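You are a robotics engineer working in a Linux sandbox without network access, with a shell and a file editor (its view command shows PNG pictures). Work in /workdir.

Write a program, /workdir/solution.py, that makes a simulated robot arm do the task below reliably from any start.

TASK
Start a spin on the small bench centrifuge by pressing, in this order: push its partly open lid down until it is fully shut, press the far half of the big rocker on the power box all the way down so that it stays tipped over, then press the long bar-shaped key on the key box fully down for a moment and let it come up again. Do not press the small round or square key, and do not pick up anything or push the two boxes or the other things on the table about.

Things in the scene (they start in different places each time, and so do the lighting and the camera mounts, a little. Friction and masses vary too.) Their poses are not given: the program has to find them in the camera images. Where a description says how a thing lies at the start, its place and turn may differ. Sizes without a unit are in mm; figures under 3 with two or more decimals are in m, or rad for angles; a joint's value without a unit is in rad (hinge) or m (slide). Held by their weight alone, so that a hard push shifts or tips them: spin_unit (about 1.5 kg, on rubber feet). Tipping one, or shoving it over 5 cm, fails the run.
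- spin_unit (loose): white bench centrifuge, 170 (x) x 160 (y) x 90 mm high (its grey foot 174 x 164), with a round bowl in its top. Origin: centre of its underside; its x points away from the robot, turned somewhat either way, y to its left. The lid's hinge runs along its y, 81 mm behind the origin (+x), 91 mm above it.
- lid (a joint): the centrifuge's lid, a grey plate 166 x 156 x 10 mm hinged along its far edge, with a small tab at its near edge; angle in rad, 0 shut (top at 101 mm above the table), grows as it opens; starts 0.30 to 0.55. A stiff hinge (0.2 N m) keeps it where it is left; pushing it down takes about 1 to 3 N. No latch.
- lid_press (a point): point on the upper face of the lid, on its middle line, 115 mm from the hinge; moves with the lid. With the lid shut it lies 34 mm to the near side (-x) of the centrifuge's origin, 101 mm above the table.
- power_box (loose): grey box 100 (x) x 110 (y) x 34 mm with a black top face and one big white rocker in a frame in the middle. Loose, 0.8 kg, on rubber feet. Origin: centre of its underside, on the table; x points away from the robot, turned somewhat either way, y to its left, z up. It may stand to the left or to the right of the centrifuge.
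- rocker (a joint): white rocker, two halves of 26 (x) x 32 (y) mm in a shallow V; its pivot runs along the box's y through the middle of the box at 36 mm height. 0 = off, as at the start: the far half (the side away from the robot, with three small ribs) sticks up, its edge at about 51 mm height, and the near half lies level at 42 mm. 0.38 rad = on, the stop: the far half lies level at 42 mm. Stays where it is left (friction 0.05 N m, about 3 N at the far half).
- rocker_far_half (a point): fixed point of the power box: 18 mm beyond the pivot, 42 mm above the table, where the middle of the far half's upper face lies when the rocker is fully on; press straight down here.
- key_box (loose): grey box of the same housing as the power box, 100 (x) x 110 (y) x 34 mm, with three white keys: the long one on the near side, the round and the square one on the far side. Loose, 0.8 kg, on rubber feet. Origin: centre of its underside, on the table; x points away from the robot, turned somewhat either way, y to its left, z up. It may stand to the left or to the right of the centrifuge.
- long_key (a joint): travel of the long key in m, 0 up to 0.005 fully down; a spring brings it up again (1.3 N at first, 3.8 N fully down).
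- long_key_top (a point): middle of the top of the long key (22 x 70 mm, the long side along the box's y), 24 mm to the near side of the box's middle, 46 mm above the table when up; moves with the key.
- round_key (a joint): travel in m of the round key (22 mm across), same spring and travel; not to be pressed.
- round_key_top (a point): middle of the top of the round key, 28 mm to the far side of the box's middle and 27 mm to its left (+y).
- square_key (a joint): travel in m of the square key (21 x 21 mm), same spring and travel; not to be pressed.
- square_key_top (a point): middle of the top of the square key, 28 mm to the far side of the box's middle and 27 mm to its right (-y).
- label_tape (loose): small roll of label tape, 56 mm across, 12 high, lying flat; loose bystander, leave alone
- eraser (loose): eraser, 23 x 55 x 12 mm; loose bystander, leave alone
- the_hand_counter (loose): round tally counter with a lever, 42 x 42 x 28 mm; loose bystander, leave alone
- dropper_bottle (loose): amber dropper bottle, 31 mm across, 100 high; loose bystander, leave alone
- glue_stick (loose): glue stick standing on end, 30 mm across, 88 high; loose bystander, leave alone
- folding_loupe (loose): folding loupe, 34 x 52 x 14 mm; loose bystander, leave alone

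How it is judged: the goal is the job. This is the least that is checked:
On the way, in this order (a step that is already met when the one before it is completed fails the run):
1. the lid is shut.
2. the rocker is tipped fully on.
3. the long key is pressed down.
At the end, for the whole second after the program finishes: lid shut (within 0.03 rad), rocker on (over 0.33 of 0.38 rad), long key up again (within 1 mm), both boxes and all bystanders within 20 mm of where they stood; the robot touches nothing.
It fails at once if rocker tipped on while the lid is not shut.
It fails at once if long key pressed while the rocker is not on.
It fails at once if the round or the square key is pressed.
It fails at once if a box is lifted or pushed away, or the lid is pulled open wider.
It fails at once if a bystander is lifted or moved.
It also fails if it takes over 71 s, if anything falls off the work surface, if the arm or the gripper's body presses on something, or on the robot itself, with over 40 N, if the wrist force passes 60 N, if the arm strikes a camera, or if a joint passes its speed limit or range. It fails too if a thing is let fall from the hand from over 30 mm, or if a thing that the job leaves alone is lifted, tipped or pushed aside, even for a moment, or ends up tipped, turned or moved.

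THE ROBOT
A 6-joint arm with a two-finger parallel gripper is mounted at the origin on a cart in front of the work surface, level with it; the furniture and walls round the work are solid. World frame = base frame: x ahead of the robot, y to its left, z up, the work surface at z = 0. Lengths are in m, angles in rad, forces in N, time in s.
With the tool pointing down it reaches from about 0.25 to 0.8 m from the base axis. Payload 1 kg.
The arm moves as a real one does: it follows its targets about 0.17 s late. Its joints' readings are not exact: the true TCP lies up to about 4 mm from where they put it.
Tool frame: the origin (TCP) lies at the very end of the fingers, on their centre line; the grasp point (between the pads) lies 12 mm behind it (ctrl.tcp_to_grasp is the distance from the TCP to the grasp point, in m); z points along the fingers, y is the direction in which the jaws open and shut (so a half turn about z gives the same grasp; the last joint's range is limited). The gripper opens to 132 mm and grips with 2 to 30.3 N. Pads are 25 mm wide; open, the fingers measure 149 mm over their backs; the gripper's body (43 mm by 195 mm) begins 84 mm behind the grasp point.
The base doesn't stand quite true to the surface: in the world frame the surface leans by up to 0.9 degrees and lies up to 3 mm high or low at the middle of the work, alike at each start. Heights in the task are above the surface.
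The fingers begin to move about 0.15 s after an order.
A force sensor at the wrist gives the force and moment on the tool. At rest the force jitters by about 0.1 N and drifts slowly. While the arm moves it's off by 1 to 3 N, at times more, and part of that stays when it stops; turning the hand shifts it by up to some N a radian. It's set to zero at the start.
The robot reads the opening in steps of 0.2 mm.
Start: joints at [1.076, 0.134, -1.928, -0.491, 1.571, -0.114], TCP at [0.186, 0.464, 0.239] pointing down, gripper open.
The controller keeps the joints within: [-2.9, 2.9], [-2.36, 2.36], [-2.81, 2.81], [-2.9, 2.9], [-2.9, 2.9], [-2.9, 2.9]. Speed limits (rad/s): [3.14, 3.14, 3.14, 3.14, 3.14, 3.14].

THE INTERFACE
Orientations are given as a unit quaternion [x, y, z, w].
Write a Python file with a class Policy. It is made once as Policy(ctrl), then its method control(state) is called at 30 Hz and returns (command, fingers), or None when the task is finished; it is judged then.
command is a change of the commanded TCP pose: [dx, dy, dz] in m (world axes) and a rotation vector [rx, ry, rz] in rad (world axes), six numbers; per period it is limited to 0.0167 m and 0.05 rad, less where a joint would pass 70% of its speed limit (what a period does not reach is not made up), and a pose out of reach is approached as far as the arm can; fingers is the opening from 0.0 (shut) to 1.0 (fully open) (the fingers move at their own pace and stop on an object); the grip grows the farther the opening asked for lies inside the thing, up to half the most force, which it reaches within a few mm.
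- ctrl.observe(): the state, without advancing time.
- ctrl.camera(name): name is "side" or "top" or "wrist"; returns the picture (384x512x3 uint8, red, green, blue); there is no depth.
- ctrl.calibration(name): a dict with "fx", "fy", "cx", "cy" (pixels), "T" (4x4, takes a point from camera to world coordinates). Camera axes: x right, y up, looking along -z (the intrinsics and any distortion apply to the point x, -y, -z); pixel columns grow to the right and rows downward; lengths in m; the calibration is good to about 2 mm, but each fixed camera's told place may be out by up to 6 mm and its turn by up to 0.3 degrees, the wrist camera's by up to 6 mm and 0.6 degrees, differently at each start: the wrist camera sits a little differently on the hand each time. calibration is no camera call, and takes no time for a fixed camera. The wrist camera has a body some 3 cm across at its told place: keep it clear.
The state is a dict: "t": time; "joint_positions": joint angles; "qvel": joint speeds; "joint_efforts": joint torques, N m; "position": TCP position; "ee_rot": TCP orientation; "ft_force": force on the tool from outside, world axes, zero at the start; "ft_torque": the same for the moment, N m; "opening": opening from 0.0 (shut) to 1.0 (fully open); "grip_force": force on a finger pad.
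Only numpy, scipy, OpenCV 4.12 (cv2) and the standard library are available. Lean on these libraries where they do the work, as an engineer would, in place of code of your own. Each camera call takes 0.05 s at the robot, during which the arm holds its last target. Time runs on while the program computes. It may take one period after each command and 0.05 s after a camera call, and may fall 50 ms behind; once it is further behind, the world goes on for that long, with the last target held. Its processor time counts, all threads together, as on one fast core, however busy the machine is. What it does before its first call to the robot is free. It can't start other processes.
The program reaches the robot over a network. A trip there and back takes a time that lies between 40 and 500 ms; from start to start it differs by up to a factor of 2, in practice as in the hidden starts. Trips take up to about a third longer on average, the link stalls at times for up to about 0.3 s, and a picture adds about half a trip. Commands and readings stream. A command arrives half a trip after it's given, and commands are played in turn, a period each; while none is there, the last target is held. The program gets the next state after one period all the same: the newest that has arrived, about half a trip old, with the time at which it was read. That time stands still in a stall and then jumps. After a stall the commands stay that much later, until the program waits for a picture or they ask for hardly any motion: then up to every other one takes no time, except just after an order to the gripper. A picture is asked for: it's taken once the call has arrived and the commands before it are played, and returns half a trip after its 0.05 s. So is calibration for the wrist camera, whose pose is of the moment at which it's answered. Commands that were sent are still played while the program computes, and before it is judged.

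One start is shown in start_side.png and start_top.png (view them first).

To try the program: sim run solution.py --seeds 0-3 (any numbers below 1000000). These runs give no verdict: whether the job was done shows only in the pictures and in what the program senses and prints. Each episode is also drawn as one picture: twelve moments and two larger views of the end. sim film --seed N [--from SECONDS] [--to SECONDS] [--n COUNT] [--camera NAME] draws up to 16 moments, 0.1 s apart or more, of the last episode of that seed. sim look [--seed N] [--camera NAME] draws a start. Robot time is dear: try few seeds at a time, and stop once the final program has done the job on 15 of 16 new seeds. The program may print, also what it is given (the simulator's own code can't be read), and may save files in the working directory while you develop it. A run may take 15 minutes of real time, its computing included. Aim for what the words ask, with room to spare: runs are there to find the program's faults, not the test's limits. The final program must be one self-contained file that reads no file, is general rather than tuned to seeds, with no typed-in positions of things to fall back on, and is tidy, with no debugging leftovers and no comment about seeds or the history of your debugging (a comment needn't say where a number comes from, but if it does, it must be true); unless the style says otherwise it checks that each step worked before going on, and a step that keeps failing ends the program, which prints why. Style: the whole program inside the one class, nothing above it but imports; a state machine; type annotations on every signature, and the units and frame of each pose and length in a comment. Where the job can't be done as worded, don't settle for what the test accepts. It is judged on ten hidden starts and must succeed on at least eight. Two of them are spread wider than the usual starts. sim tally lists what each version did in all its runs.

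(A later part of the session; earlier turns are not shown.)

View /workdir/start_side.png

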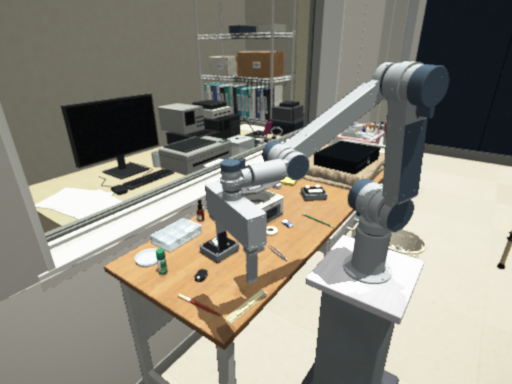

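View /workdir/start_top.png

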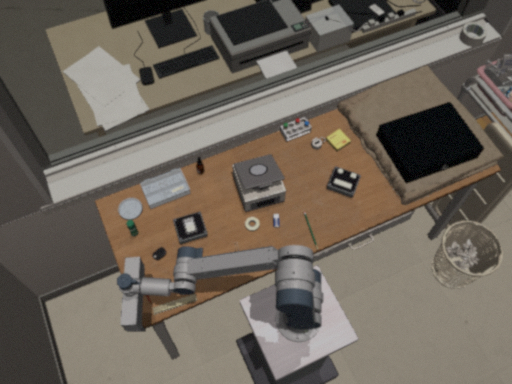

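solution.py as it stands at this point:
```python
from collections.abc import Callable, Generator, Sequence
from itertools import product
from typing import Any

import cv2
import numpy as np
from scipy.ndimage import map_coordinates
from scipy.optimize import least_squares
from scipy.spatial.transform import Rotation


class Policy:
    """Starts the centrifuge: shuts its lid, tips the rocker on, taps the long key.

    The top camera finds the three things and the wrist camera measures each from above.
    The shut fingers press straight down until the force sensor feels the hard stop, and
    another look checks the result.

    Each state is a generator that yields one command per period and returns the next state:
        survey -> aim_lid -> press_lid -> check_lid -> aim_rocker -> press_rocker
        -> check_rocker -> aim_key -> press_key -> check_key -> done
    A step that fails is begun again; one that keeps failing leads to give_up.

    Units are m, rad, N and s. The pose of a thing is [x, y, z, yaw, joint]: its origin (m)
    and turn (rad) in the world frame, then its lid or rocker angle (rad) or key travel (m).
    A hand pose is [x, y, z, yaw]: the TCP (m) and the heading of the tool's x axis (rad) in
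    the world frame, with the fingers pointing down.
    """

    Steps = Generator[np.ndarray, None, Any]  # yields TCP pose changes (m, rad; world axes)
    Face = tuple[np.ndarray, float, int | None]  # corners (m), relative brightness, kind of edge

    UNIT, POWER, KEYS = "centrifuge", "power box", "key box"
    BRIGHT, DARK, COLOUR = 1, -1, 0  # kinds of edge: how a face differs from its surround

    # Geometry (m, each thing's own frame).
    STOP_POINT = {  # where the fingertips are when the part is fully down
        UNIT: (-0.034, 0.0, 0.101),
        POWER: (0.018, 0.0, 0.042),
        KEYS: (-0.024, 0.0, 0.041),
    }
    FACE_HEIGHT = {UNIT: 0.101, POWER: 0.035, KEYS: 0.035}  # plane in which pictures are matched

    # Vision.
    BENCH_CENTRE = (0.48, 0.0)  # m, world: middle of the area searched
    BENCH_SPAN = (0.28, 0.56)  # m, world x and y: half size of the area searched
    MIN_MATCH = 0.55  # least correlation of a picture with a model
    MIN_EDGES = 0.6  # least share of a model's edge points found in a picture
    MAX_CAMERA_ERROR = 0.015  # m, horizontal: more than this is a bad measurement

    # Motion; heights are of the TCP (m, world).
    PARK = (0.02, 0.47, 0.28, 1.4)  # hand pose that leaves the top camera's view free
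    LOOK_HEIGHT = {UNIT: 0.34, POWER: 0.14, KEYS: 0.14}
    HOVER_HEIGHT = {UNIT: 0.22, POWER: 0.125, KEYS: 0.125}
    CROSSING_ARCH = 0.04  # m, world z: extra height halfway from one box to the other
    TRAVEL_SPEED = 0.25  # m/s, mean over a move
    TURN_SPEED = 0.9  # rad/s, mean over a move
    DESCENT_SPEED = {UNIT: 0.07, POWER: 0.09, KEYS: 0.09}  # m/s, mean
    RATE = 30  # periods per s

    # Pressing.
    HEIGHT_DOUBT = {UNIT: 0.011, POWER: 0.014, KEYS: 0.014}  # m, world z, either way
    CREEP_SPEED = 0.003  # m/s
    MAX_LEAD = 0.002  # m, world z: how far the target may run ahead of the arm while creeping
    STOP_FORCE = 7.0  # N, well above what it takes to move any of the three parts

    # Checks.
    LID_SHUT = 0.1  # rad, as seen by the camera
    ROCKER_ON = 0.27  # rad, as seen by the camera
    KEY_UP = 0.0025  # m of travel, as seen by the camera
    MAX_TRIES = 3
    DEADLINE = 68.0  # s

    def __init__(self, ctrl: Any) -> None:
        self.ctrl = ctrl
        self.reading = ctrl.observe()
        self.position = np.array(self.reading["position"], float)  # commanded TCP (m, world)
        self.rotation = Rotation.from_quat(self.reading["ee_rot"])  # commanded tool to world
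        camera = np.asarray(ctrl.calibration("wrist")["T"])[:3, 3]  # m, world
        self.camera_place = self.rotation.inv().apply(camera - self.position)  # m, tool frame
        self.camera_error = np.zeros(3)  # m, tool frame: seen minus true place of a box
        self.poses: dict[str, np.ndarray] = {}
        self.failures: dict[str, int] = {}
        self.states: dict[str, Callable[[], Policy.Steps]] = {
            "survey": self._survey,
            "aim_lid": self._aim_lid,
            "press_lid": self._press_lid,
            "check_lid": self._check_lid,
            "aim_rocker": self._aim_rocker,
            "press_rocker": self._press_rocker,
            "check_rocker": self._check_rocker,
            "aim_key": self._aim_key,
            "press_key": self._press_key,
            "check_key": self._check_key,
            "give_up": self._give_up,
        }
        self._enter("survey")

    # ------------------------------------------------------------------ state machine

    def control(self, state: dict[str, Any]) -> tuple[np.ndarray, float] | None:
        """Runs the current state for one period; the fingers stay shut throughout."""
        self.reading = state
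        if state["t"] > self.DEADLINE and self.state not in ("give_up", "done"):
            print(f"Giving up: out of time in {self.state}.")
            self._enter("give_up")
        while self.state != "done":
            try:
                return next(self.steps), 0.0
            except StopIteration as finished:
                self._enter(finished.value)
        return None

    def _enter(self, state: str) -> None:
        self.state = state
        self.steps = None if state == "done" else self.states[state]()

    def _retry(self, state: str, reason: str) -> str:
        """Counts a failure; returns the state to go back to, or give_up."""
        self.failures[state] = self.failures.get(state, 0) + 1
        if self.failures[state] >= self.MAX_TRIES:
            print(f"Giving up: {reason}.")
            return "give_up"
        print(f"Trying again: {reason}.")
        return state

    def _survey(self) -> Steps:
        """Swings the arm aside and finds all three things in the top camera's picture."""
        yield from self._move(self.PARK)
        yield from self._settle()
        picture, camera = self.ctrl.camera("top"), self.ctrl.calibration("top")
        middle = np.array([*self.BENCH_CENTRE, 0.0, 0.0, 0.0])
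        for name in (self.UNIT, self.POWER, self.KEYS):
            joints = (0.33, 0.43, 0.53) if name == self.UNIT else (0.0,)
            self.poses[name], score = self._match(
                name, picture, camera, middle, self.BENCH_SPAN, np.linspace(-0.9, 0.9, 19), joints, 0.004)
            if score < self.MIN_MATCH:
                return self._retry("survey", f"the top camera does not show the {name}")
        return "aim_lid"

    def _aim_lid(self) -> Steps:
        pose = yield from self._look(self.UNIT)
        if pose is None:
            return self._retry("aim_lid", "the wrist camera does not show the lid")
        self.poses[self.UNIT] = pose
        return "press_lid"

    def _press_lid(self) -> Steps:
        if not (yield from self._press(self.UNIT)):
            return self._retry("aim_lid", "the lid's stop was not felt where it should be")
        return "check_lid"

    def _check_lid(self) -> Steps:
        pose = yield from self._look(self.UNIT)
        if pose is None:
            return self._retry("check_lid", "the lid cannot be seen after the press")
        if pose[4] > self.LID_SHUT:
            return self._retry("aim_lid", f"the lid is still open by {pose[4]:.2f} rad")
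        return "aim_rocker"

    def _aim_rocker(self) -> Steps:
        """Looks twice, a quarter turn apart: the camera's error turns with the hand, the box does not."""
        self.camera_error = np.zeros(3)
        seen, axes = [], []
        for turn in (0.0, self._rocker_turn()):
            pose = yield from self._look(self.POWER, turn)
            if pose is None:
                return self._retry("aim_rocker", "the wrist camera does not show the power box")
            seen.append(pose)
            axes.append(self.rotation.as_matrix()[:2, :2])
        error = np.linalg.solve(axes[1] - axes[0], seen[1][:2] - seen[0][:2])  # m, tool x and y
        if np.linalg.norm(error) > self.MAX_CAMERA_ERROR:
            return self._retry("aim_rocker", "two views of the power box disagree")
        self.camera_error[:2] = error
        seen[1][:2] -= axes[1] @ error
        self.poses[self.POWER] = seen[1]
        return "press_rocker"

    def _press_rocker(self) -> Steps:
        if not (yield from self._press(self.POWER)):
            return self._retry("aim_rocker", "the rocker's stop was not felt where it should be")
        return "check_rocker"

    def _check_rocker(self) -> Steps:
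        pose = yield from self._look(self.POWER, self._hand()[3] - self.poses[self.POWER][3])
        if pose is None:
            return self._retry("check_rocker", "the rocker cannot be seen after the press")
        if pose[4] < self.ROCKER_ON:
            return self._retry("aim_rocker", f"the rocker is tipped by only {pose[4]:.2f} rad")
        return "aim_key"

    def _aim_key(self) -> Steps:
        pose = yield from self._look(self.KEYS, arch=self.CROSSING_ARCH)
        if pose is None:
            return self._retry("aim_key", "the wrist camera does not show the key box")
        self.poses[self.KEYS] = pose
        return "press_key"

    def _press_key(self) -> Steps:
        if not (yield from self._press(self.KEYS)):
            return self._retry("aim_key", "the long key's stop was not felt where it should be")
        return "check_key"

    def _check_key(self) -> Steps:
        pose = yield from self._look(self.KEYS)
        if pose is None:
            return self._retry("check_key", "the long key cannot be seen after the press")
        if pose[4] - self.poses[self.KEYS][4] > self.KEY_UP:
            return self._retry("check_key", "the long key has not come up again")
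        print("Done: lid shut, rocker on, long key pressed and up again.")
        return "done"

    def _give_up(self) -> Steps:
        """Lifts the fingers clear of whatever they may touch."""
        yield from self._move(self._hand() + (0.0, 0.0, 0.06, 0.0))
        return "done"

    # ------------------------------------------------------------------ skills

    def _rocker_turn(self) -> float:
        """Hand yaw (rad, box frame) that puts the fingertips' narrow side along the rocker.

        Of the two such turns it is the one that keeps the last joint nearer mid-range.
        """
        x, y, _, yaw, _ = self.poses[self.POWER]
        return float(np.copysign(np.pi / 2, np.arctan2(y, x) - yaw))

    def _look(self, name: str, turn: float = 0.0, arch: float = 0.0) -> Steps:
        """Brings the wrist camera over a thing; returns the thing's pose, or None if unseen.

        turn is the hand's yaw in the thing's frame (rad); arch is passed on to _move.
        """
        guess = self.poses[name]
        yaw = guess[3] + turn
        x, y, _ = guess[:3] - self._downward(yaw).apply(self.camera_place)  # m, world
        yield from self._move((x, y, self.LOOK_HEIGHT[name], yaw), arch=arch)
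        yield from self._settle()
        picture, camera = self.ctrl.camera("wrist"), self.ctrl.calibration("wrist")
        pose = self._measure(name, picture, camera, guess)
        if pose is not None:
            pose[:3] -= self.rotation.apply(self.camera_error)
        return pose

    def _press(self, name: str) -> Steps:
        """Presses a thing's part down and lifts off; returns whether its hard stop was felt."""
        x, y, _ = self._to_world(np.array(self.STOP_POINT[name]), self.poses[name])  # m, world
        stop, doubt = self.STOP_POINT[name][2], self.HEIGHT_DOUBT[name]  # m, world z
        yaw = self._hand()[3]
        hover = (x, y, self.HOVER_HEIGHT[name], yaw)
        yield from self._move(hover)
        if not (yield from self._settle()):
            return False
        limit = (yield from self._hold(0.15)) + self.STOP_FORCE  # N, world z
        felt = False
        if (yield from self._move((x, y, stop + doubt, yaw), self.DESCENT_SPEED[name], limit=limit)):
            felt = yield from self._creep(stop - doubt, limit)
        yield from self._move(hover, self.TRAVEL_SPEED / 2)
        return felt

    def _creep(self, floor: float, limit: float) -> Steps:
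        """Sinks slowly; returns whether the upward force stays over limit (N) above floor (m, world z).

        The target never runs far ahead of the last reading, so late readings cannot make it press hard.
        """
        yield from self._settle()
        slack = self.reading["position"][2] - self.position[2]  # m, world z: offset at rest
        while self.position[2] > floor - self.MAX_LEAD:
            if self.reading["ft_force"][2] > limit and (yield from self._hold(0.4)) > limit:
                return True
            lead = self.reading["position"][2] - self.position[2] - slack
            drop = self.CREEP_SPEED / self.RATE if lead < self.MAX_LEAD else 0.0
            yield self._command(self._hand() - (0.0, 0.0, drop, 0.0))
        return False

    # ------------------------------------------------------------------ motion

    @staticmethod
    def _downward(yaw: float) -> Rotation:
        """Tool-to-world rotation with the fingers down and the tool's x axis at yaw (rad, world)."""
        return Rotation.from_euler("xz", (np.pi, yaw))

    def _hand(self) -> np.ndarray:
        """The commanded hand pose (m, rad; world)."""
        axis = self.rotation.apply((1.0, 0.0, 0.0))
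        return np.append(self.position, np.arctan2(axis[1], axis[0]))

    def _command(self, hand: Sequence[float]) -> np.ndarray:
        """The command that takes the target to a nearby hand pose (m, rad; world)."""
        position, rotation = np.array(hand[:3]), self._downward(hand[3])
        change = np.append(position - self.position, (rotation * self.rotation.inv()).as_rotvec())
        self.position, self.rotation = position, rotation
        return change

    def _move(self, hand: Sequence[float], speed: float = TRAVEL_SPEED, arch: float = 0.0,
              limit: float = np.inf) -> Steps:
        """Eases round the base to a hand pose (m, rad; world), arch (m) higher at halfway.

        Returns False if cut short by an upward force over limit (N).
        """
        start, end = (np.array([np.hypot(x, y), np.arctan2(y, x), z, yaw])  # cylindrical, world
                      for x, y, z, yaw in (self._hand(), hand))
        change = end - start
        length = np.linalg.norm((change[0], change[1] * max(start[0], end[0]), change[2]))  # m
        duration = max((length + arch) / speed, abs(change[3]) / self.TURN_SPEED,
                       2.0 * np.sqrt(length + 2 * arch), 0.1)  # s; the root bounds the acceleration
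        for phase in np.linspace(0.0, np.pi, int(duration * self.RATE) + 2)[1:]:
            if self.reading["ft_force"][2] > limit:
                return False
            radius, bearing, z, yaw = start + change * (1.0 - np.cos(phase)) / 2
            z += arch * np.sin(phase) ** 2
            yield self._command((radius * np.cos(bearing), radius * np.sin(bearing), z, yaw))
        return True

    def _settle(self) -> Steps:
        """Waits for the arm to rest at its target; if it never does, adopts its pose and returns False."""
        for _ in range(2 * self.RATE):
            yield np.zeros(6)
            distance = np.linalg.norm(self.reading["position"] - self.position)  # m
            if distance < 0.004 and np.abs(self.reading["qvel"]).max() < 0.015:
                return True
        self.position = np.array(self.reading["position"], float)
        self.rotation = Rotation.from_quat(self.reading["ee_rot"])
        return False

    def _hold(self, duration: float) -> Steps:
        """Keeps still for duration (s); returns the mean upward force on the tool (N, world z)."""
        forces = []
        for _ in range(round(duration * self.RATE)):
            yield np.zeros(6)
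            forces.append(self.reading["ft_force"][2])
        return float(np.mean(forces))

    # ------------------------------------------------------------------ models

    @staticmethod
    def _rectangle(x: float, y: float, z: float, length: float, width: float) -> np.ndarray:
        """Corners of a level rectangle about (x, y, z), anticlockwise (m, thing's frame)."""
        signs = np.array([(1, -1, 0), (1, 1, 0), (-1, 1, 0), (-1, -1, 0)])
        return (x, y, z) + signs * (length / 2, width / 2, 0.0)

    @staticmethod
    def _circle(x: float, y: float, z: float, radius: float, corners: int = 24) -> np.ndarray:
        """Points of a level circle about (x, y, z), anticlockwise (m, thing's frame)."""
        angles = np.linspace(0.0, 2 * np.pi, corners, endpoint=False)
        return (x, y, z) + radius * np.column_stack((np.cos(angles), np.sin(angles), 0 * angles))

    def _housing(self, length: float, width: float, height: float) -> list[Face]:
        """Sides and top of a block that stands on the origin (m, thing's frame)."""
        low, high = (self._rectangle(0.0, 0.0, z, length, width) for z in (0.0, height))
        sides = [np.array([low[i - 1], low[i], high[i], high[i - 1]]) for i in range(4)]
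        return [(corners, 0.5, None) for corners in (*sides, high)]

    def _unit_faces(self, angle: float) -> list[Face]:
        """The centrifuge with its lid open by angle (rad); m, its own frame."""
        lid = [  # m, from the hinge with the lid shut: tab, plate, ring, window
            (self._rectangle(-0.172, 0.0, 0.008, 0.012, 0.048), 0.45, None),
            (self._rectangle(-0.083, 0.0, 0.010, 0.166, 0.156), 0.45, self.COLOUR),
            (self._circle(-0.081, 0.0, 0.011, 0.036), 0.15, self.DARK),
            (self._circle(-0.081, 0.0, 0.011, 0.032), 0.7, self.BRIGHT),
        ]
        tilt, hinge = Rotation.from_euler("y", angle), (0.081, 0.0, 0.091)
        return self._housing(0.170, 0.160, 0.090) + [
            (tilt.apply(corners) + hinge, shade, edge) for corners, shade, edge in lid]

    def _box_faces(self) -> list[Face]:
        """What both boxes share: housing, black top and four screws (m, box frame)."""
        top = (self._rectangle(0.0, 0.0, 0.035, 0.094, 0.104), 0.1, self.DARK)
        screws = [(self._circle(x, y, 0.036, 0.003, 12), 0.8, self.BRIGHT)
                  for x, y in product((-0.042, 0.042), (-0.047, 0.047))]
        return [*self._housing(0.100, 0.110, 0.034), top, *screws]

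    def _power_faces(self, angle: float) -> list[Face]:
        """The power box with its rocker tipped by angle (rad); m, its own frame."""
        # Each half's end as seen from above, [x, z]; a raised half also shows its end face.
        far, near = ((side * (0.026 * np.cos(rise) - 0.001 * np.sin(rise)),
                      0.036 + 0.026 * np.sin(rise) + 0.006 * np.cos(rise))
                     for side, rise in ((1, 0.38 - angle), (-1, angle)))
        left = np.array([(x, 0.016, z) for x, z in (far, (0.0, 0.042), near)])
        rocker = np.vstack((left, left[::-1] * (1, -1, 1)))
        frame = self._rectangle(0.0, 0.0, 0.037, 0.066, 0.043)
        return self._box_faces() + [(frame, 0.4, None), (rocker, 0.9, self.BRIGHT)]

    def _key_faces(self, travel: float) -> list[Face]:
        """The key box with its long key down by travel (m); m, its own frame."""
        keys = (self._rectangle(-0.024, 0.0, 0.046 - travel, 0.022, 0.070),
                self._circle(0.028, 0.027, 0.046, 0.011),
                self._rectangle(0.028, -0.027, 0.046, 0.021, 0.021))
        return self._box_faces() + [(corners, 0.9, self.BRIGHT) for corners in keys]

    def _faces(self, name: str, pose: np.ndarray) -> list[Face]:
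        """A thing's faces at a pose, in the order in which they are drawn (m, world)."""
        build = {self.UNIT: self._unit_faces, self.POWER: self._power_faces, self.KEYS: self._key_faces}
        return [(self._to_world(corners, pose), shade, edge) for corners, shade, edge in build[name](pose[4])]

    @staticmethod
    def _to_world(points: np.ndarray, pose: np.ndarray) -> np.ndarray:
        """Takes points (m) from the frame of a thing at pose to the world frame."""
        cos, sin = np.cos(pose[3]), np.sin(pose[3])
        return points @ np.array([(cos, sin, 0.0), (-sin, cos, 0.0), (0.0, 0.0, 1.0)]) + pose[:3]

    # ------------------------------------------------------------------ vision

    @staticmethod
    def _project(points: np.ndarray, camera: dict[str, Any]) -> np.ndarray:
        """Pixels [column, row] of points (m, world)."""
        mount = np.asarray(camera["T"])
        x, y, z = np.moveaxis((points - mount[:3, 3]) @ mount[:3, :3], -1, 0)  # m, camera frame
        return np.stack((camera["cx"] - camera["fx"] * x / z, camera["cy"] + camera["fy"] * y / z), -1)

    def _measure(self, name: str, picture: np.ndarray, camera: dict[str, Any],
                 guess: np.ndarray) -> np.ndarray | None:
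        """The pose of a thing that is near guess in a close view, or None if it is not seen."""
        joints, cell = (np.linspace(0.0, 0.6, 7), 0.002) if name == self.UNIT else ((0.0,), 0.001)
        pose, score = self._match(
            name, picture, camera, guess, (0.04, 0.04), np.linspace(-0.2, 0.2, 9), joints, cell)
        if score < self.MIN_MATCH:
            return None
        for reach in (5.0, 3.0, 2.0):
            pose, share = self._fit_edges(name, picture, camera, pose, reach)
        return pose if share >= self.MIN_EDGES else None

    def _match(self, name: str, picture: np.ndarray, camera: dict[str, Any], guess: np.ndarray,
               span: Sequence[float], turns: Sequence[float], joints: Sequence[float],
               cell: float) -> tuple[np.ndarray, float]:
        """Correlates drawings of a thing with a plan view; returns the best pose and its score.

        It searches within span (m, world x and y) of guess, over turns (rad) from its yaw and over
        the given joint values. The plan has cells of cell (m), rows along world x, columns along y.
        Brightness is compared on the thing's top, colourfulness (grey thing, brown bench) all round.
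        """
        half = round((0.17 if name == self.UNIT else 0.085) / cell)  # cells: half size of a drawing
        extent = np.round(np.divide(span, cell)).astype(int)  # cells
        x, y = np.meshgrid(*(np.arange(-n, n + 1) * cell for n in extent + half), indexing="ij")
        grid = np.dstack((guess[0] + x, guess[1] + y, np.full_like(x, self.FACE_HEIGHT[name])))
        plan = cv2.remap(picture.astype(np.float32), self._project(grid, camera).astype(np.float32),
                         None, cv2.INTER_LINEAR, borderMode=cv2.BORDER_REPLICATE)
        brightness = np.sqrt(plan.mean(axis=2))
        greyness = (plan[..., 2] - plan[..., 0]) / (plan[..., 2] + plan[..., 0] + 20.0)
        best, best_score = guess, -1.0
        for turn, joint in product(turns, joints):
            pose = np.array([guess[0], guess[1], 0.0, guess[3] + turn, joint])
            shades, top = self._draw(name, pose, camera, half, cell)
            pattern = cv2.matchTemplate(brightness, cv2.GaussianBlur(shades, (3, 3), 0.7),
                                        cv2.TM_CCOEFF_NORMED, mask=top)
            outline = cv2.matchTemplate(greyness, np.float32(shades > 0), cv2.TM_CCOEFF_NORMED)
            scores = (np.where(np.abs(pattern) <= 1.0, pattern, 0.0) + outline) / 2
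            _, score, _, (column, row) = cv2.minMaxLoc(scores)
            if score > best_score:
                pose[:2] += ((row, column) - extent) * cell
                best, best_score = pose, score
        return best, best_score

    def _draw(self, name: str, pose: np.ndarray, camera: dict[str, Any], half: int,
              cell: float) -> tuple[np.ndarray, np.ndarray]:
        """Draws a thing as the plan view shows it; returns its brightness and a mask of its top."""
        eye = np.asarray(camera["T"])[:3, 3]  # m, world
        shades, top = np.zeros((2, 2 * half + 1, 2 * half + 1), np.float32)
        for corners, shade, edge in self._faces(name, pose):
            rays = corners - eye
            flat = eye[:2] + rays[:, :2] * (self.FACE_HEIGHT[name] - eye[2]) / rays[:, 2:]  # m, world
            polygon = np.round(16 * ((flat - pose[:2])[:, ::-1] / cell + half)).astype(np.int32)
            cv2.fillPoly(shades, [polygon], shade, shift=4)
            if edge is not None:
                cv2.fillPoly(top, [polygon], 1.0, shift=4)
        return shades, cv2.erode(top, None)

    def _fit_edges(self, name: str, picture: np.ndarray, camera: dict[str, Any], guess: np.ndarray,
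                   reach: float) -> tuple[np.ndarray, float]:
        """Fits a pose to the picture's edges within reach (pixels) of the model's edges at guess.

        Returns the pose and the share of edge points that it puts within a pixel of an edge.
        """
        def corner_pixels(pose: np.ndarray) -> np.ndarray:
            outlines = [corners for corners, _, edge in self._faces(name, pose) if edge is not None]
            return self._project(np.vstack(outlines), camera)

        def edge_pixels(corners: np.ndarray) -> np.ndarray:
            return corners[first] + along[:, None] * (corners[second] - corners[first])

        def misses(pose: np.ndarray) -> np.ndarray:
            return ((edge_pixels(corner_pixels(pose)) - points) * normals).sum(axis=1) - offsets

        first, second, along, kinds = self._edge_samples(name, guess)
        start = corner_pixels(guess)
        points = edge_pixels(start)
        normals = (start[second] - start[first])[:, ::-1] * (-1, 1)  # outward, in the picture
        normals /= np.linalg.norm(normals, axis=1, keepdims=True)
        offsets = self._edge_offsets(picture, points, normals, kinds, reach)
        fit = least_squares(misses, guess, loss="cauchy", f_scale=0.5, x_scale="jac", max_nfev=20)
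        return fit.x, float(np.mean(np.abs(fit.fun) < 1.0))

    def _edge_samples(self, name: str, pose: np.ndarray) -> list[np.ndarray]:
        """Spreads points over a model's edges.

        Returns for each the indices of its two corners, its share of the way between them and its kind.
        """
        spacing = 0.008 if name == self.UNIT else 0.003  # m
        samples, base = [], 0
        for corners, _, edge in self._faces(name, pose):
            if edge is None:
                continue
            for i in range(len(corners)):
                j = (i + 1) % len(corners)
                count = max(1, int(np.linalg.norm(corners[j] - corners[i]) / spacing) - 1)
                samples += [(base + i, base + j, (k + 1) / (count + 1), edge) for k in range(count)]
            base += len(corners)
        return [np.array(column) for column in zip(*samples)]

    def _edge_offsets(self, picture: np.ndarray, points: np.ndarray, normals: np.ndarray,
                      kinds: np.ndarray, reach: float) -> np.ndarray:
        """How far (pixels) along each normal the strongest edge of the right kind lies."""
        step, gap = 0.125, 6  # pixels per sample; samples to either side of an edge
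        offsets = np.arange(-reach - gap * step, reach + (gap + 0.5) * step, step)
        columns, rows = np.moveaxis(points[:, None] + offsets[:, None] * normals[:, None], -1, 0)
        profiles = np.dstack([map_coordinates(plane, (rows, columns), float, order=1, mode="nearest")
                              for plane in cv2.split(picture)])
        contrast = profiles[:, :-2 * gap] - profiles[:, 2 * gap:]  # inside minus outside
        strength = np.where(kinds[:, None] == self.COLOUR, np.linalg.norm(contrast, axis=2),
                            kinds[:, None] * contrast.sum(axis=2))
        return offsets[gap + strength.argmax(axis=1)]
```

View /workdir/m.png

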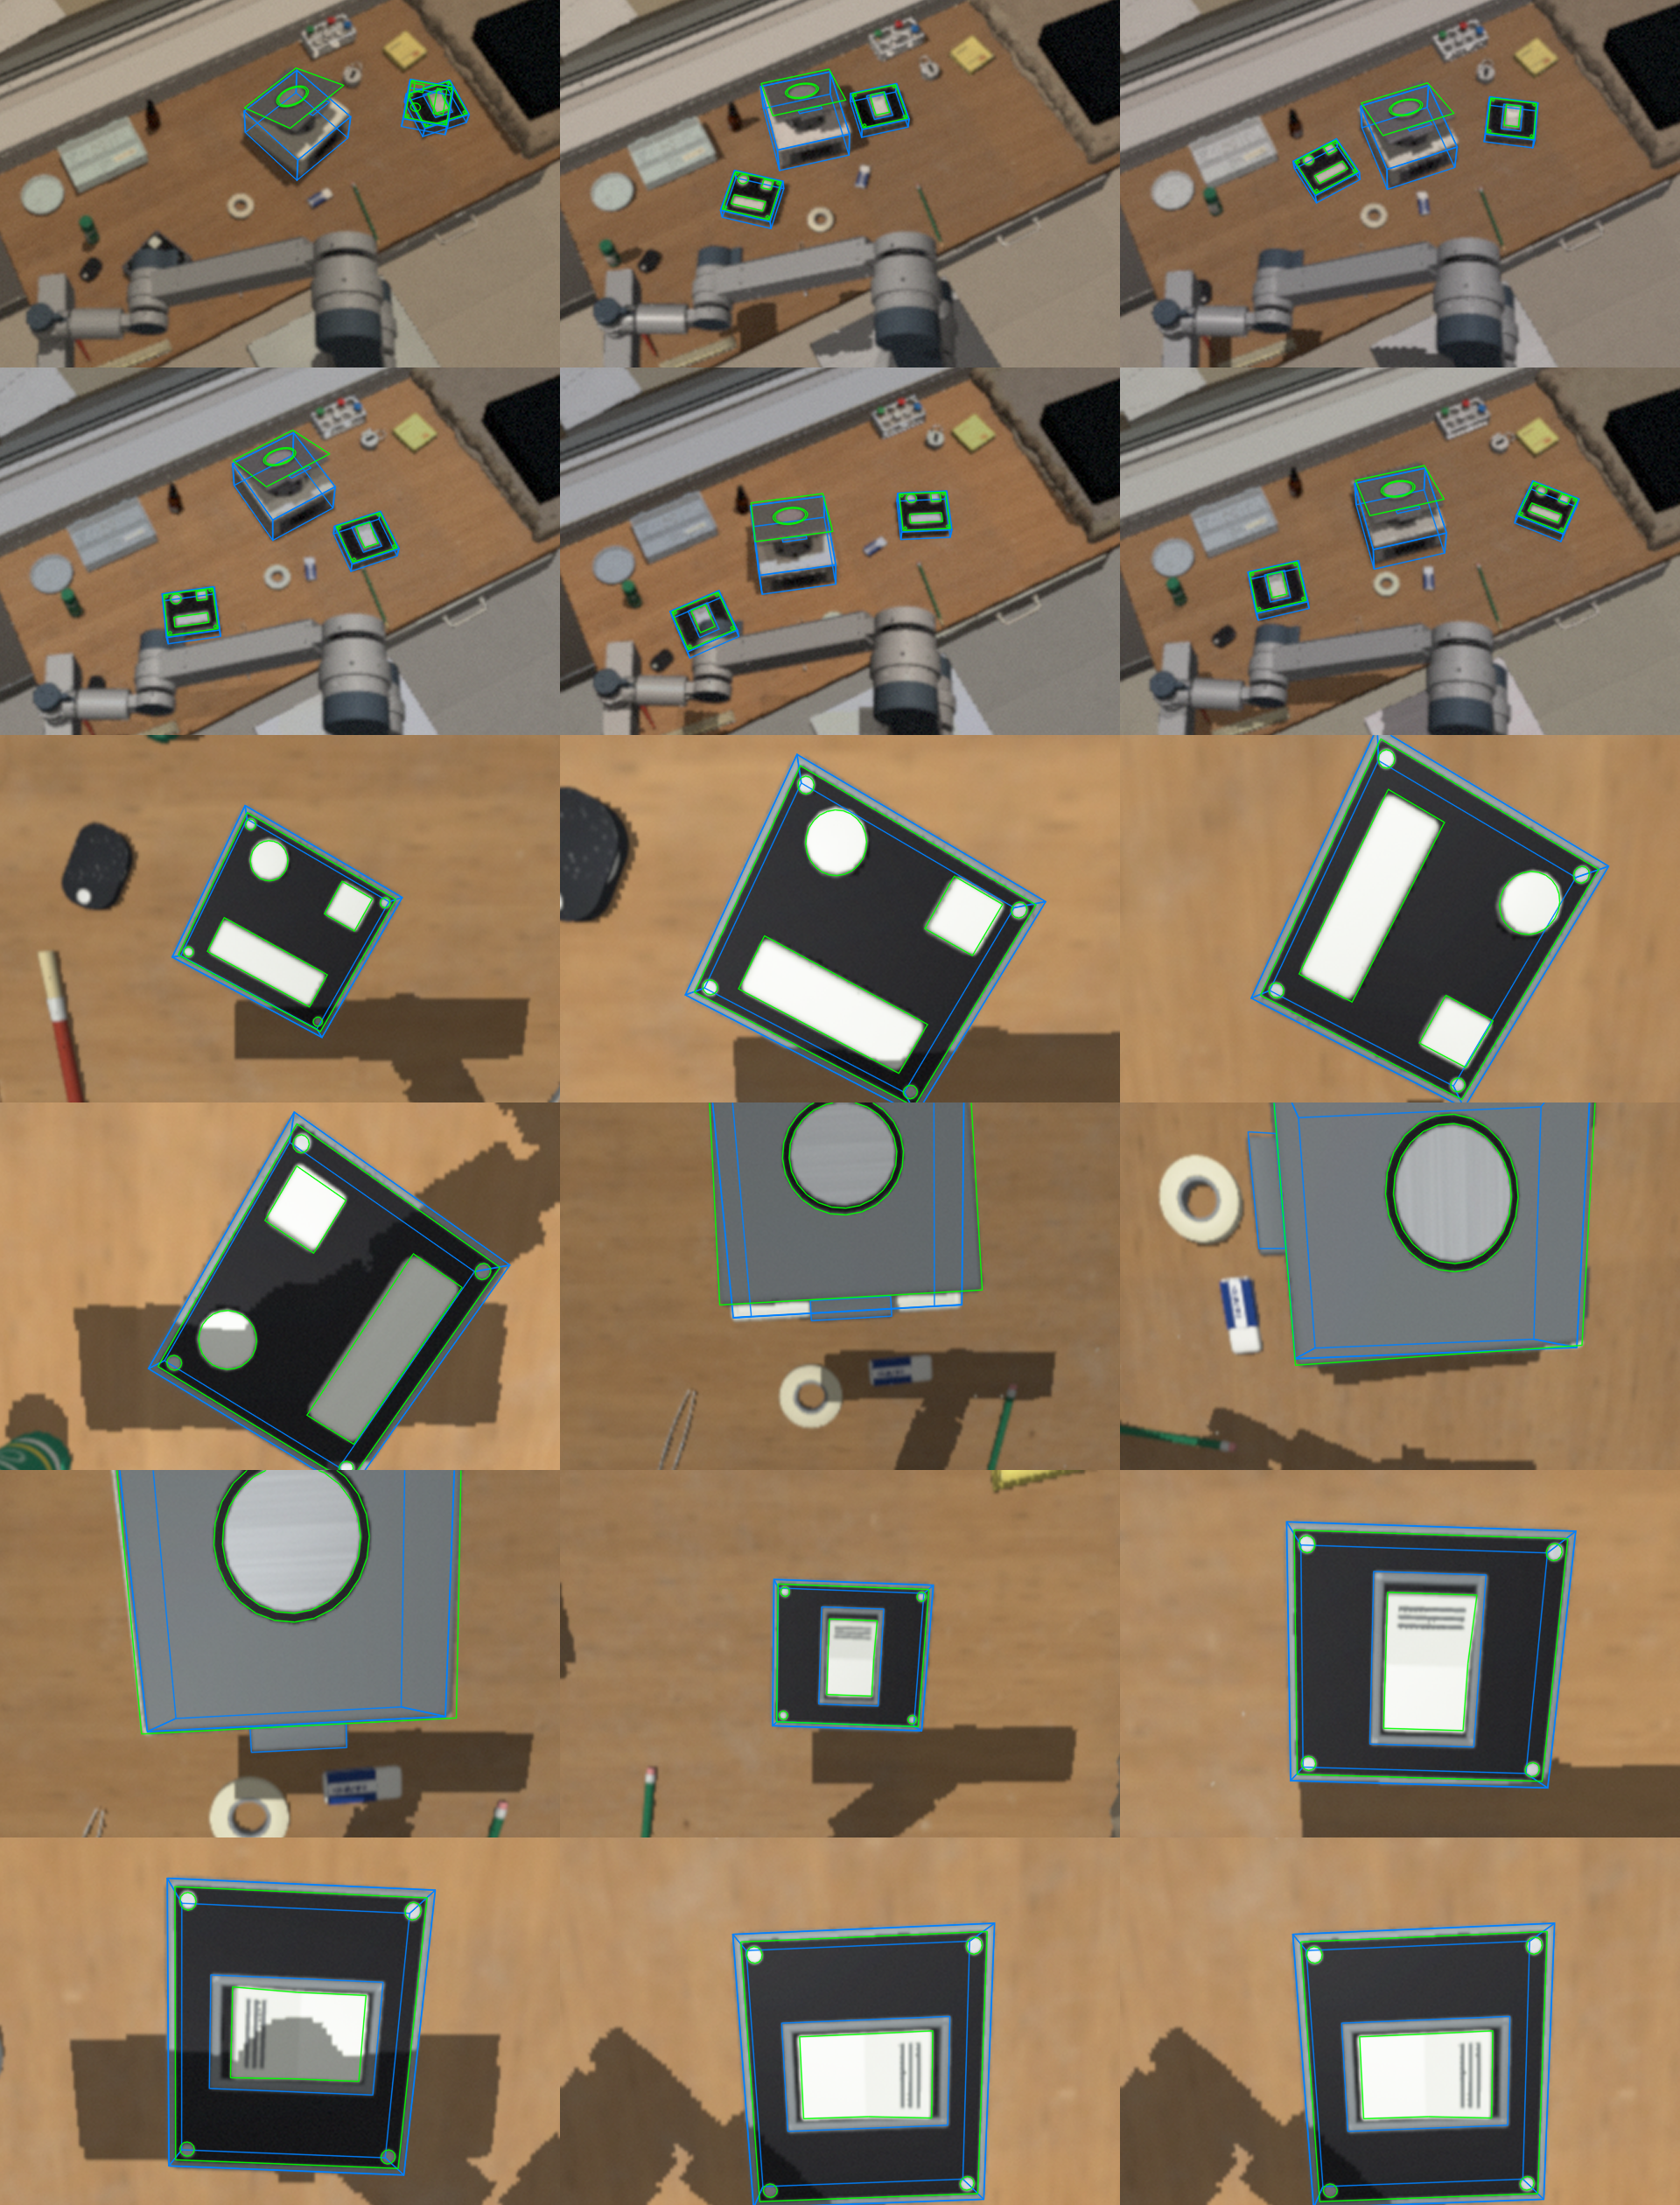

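```bash
cd /workdir; python3 - <<'E'
s=open('solution.py').read()
a=s.index("        middle = np.array([*self.BENCH_CENTRE"); b=s.index('        return "aim_lid"\n')
s=s[:a]+'''        for name, (pose, score) in self._find_all(picture, camera).items():
            if score < self.MIN_MATCH:
                return self._retry("survey", f"the top camera does not show the {name}")
            self.poses[name] = pose
'''+s[b:]
s=s.replace('''    def _measure(self''','''    def _find_all(self, picture: np.ndarray, camera: dict[str, Any]) -> dict[str, tuple[np.ndarray, float]]:
        """The rough pose and match score of each thing in a view of the whole bench."""
        def search(name: str, taken: np.ndarray | None = None) -> tuple[np.ndarray, float]:
            middle = np.array([*self.BENCH_CENTRE, 0.0, 0.0, 0.0])
            joints = (0.35, 0.5) if name == self.UNIT else (0.0,)
            return self._match(
                name, picture, camera, middle, self.BENCH_SPAN, np.linspace(-1.4, 1.4, 29), joints, 0.004, taken)

        found = {name: search(name) for name in (self.UNIT, self.POWER, self.KEYS)}
        # The boxes look alike, so the weaker match must keep off the stronger one.
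        weaker, stronger = sorted((self.POWER, self.KEYS), key=lambda name: found[name][1])
        found[weaker] = search(weaker, found[stronger][0])
        return found

    def _measure(self''')
s=s.replace('''               cell: float) -> tuple[np.ndarray, float]:
        """Corr''','''               cell: float, taken: np.ndarray | None = None) -> tuple[np.ndarray, float]:
        """Corr''')
s=s.replace('''        the given joint values. The plan has cells of cell (m), rows along world x, columns along y.
''','''        the given joint values, but not on top of a box at the pose taken.
        The plan has cells of cell (m), rows along world x and columns along world y.
''')
s=s.replace('''            _, score, _, (column''','''            if taken is not None:
                apart = np.linalg.norm(grid[half:-half, half:-half, :2] - taken[:2], axis=2)  # m
                scores[apart < 0.08] = -1.0
            _, score, _, (column''')
s=s.replace("return offsets[gap + strength.argmax(axis=1)]","return offsets[gap + strength.argmax(axis=1)] - kinds * self.GLOW")
s=s.replace("    MAX_CAMERA_ERROR =","    GLOW = 0.4  # pixels by which a bright face seems to spread into a dark one\n    MAX_CAMERA_ERROR =")
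s=s.replace("MIN_MATCH = 0.55","MIN_MATCH = 0.5")
open('solution.py','w').write(s)
E
cat > tail.py <<'E'

import pickle,time
np.set_printoptions(precision=4,suppress=True,linewidth=200)
Base=Policy
class Policy(Base):
    def __init__(s,c):
        s.D=[];s.L=[];s.T=[];s.tag=int(c.calibration('top')['fx']*1000)%100000;super().__init__(c);print('tag',s.tag)
    def control(s,st):
        s.L.append(np.r_[st['t'],s.position,st['position'],st['ft_force']])
        r=super().control(st)
        if r is None: print(*s.T);pickle.dump((s.D,np.array(s.L)),open(f'd/r{s.tag}.pk','wb'))
        return r
    def _enter(s,n): s.T.append(f"{n}@{s.reading['t']:.1f}");super()._enter(n)
    def _find_all(s,p,c):
        r=super()._find_all(p,c);print(*[f'{v[0][[0,1,3,4]]} {v[1]:.2f};' for v in r.values()]);s.D.append(('top',p,c,r,None));return r
    def _match(s,*a): r=super()._match(*a);s.sc=r[1];s.sh=0;return r
    def _fit_edges(s,*a): r=super()._fit_edges(*a);s.sh=r[1];return r
    def _measure(s,n,p,c,g):
        r=super()._measure(n,p,c,g);print(' ',s.state,r,f'{s.sc:.2f} {s.sh:.2f}');s.D.append((n,p,c,None if r is None else r.copy(),g.copy()));return r
    def _creep(s,f,l):
        r=yield from super()._creep(f,l);print('   stop',r,s.reading['position'],s.reading['ft_force'],s.camera_error);return r
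E
cat solution.py tail.py > dev.py; time sim run dev.py --seeds 1-3
```

```text
seed 1: ran (50.72 s, 3.28 s of it while the program computed)
  peaks (forces smoothed over 0.04 s; joint_speed as a share of its limit): {'wrist_N': 17.1, 'joint_speed': 0.48}
  printed:
    tag 23027
    [ 0.52 -0.16  0.3   0.5 ] 0.80; [ 0.416 -0.46  -0.1    0.   ] 0.89; [0.376 0.256 0.4   0.   ] 0.91;
      aim_lid [ 0.5275 -0.1627  0.0052  0.3635  0.4734] 0.83 0.80
       stop True [ 0.4962 -0.1744  0.1006] [-11.0711   3.0274  13.2631] [0. 0. 0.]
      check_lid [ 0.5281 -0.1631  0.0002  0.3603  0.0068] 0.72 0.74
      aim_rocker [  0.4284  -0.4741  -0.0057  -0.141  -10.0151] 0.95 0.82
      aim_rocker [ 0.4356 -0.4773 -0.0048 -0.1412  0.6444] 0.95 0.94
       stop True [ 0.4484 -0.4813  0.0395] [-3.7972  5.3353 11.5727] [-0.0026 -0.005   0.    ]
      check_rocker [ 0.4354 -0.477  -0.0048 -0.1402  0.4521] 0.95 1.00
      aim_key [ 0.3831  0.2495 -0.0028  0.4041  0.    ] 0.97 0.92
       stop True [0.3659 0.237  0.0397] [-6.7274 -3.5411 13.7791] [-0.0026 -0.005   0.    ]
      check_key [ 0.3829  0.2491 -0.0027  0.4036 -0.0018] 0.96 0.94
    Done: lid shut, rocker on, long key pressed and up again.
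    survey@0.0 aim_lid@1.2 press_lid@7.2 check_lid@17.0 aim_rocker@18.2 press_rocker@23.4 check_rocker@33.5 aim_key@34.6 press_key@38.7 check_key@48.1 done@49.0
seed 2: ran (45.83 s, 3.24 s of it while the program computed)
  peaks (forces smoothed over 0.04 s; joint_speed as a share of its limit): {'wrist_N': 20.34, 'joint_speed': 0.48}
  printed:
    tag 23027
    [ 0.608 -0.06  -0.2    0.5  ] 0.68; [ 0.568 -0.228 -0.2    0.   ] 0.87; [ 0.496  0.128 -0.7    0.   ] 0.92;
      aim_lid [ 0.6018 -0.0627  0.0002 -0.2002  0.4433] 0.70 0.88
       stop True [ 0.5689 -0.0554  0.1024] [-9.54    1.6249 10.7701] [0. 0. 0.]
      check_lid [ 0.6022 -0.0618  0.0003 -0.2055 -0.0095] 0.69 0.68
      aim_rocker [ 0.5596 -0.2294 -0.0051 -0.2043 -0.0674] 0.91 1.00
      aim_rocker [ 0.5636 -0.2246 -0.0037 -0.2044 -0.0605] 0.88 0.99
       stop True [ 0.5819 -0.2321  0.0423] [-5.9745  4.2442 12.8516] [-0.0043  0.0013  0.    ]
      check_rocker [ 0.5633 -0.2246 -0.0041 -0.2037  0.4147] 0.88 0.99
      aim_key [ 0.4901  0.129  -0.0041 -0.6922 -0.0013] 0.94 0.99
       stop True [0.4762 0.1431 0.041 ] [-11.3597  -2.1646  16.9191] [-0.0043  0.0013  0.    ]
      check_key [ 0.4903  0.1288 -0.0036 -0.6934 -0.0022] 0.94 1.00
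    Done: lid shut, rocker on, long key pressed and up again.
    survey@0.0 aim_lid@1.2 press_lid@6.8 check_lid@16.0 aim_rocker@17.1 press_rocker@21.9 check_rocker@30.6 aim_key@31.9 press_key@34.3 check_key@43.3 done@44.2
seed 3: ran (47.93 s, 3.25 s of it while the program computed)
  peaks (forces smoothed over 0.04 s; joint_speed as a share of its limit): {'wrist_N': 17.43, 'joint_speed': 0.48}
  printed:
    tag 23027
    [ 0.524 -0.128 -0.1    0.5  ] 0.79; [ 0.468 -0.36  -0.6    0.   ] 0.94; [0.544 0.068 0.1   0.   ] 0.91;
      aim_lid [ 0.5317 -0.1223  0.0049 -0.0198  0.4127] 0.65 0.87
       stop True [ 0.4982 -0.1212  0.1008] [-10.7558   2.831   13.0663] [0. 0. 0.]
      check_lid [ 0.5333 -0.1226  0.0174 -0.0177 -0.107 ] 0.55 0.77
      aim_rocker [ 0.4708 -0.3579 -0.0031 -0.5494 -0.1286] 0.90 0.96
      aim_rocker [ 0.4709 -0.3589 -0.0015 -0.5471 -0.1345] 0.96 0.93
       stop True [ 0.4864 -0.3674  0.0404] [-0.265   1.4955 11.7594] [ 0.0001 -0.0007  0.    ]
      check_rocker [ 0.4703 -0.3592 -0.0022 -0.55    0.4115] 0.96 0.97
      aim_key [ 0.5496  0.0741  0.0007  0.0754 -0.0016] 0.92 0.87
       stop True [0.5262 0.0721 0.0416] [-7.2276 -0.2848 11.8237] [ 0.0001 -0.0007  0.    ]
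      check_key [ 0.5494  0.0735  0.0009  0.074  -0.0019] 0.90 0.92
    Done: lid shut, rocker on, long key pressed and up again.
    survey@0.0 aim_lid@1.2 press_lid@6.8 check_lid@16.5 aim_rocker@17.6 press_rocker@22.5 check_rocker@32.5 aim_key@33.5 press_key@36.7 check_key@45.4 done@46.3
seed 1 drawn, picture: /workdir/pics/film_5_1.png
seed 2 drawn, picture: /workdir/pics/film_5_2.png
seed 3 drawn, picture: /workdir/pics/film_5_3.png
3 run

real	0m42.954s
user	0m0.018s
sys	0m0.006s
```

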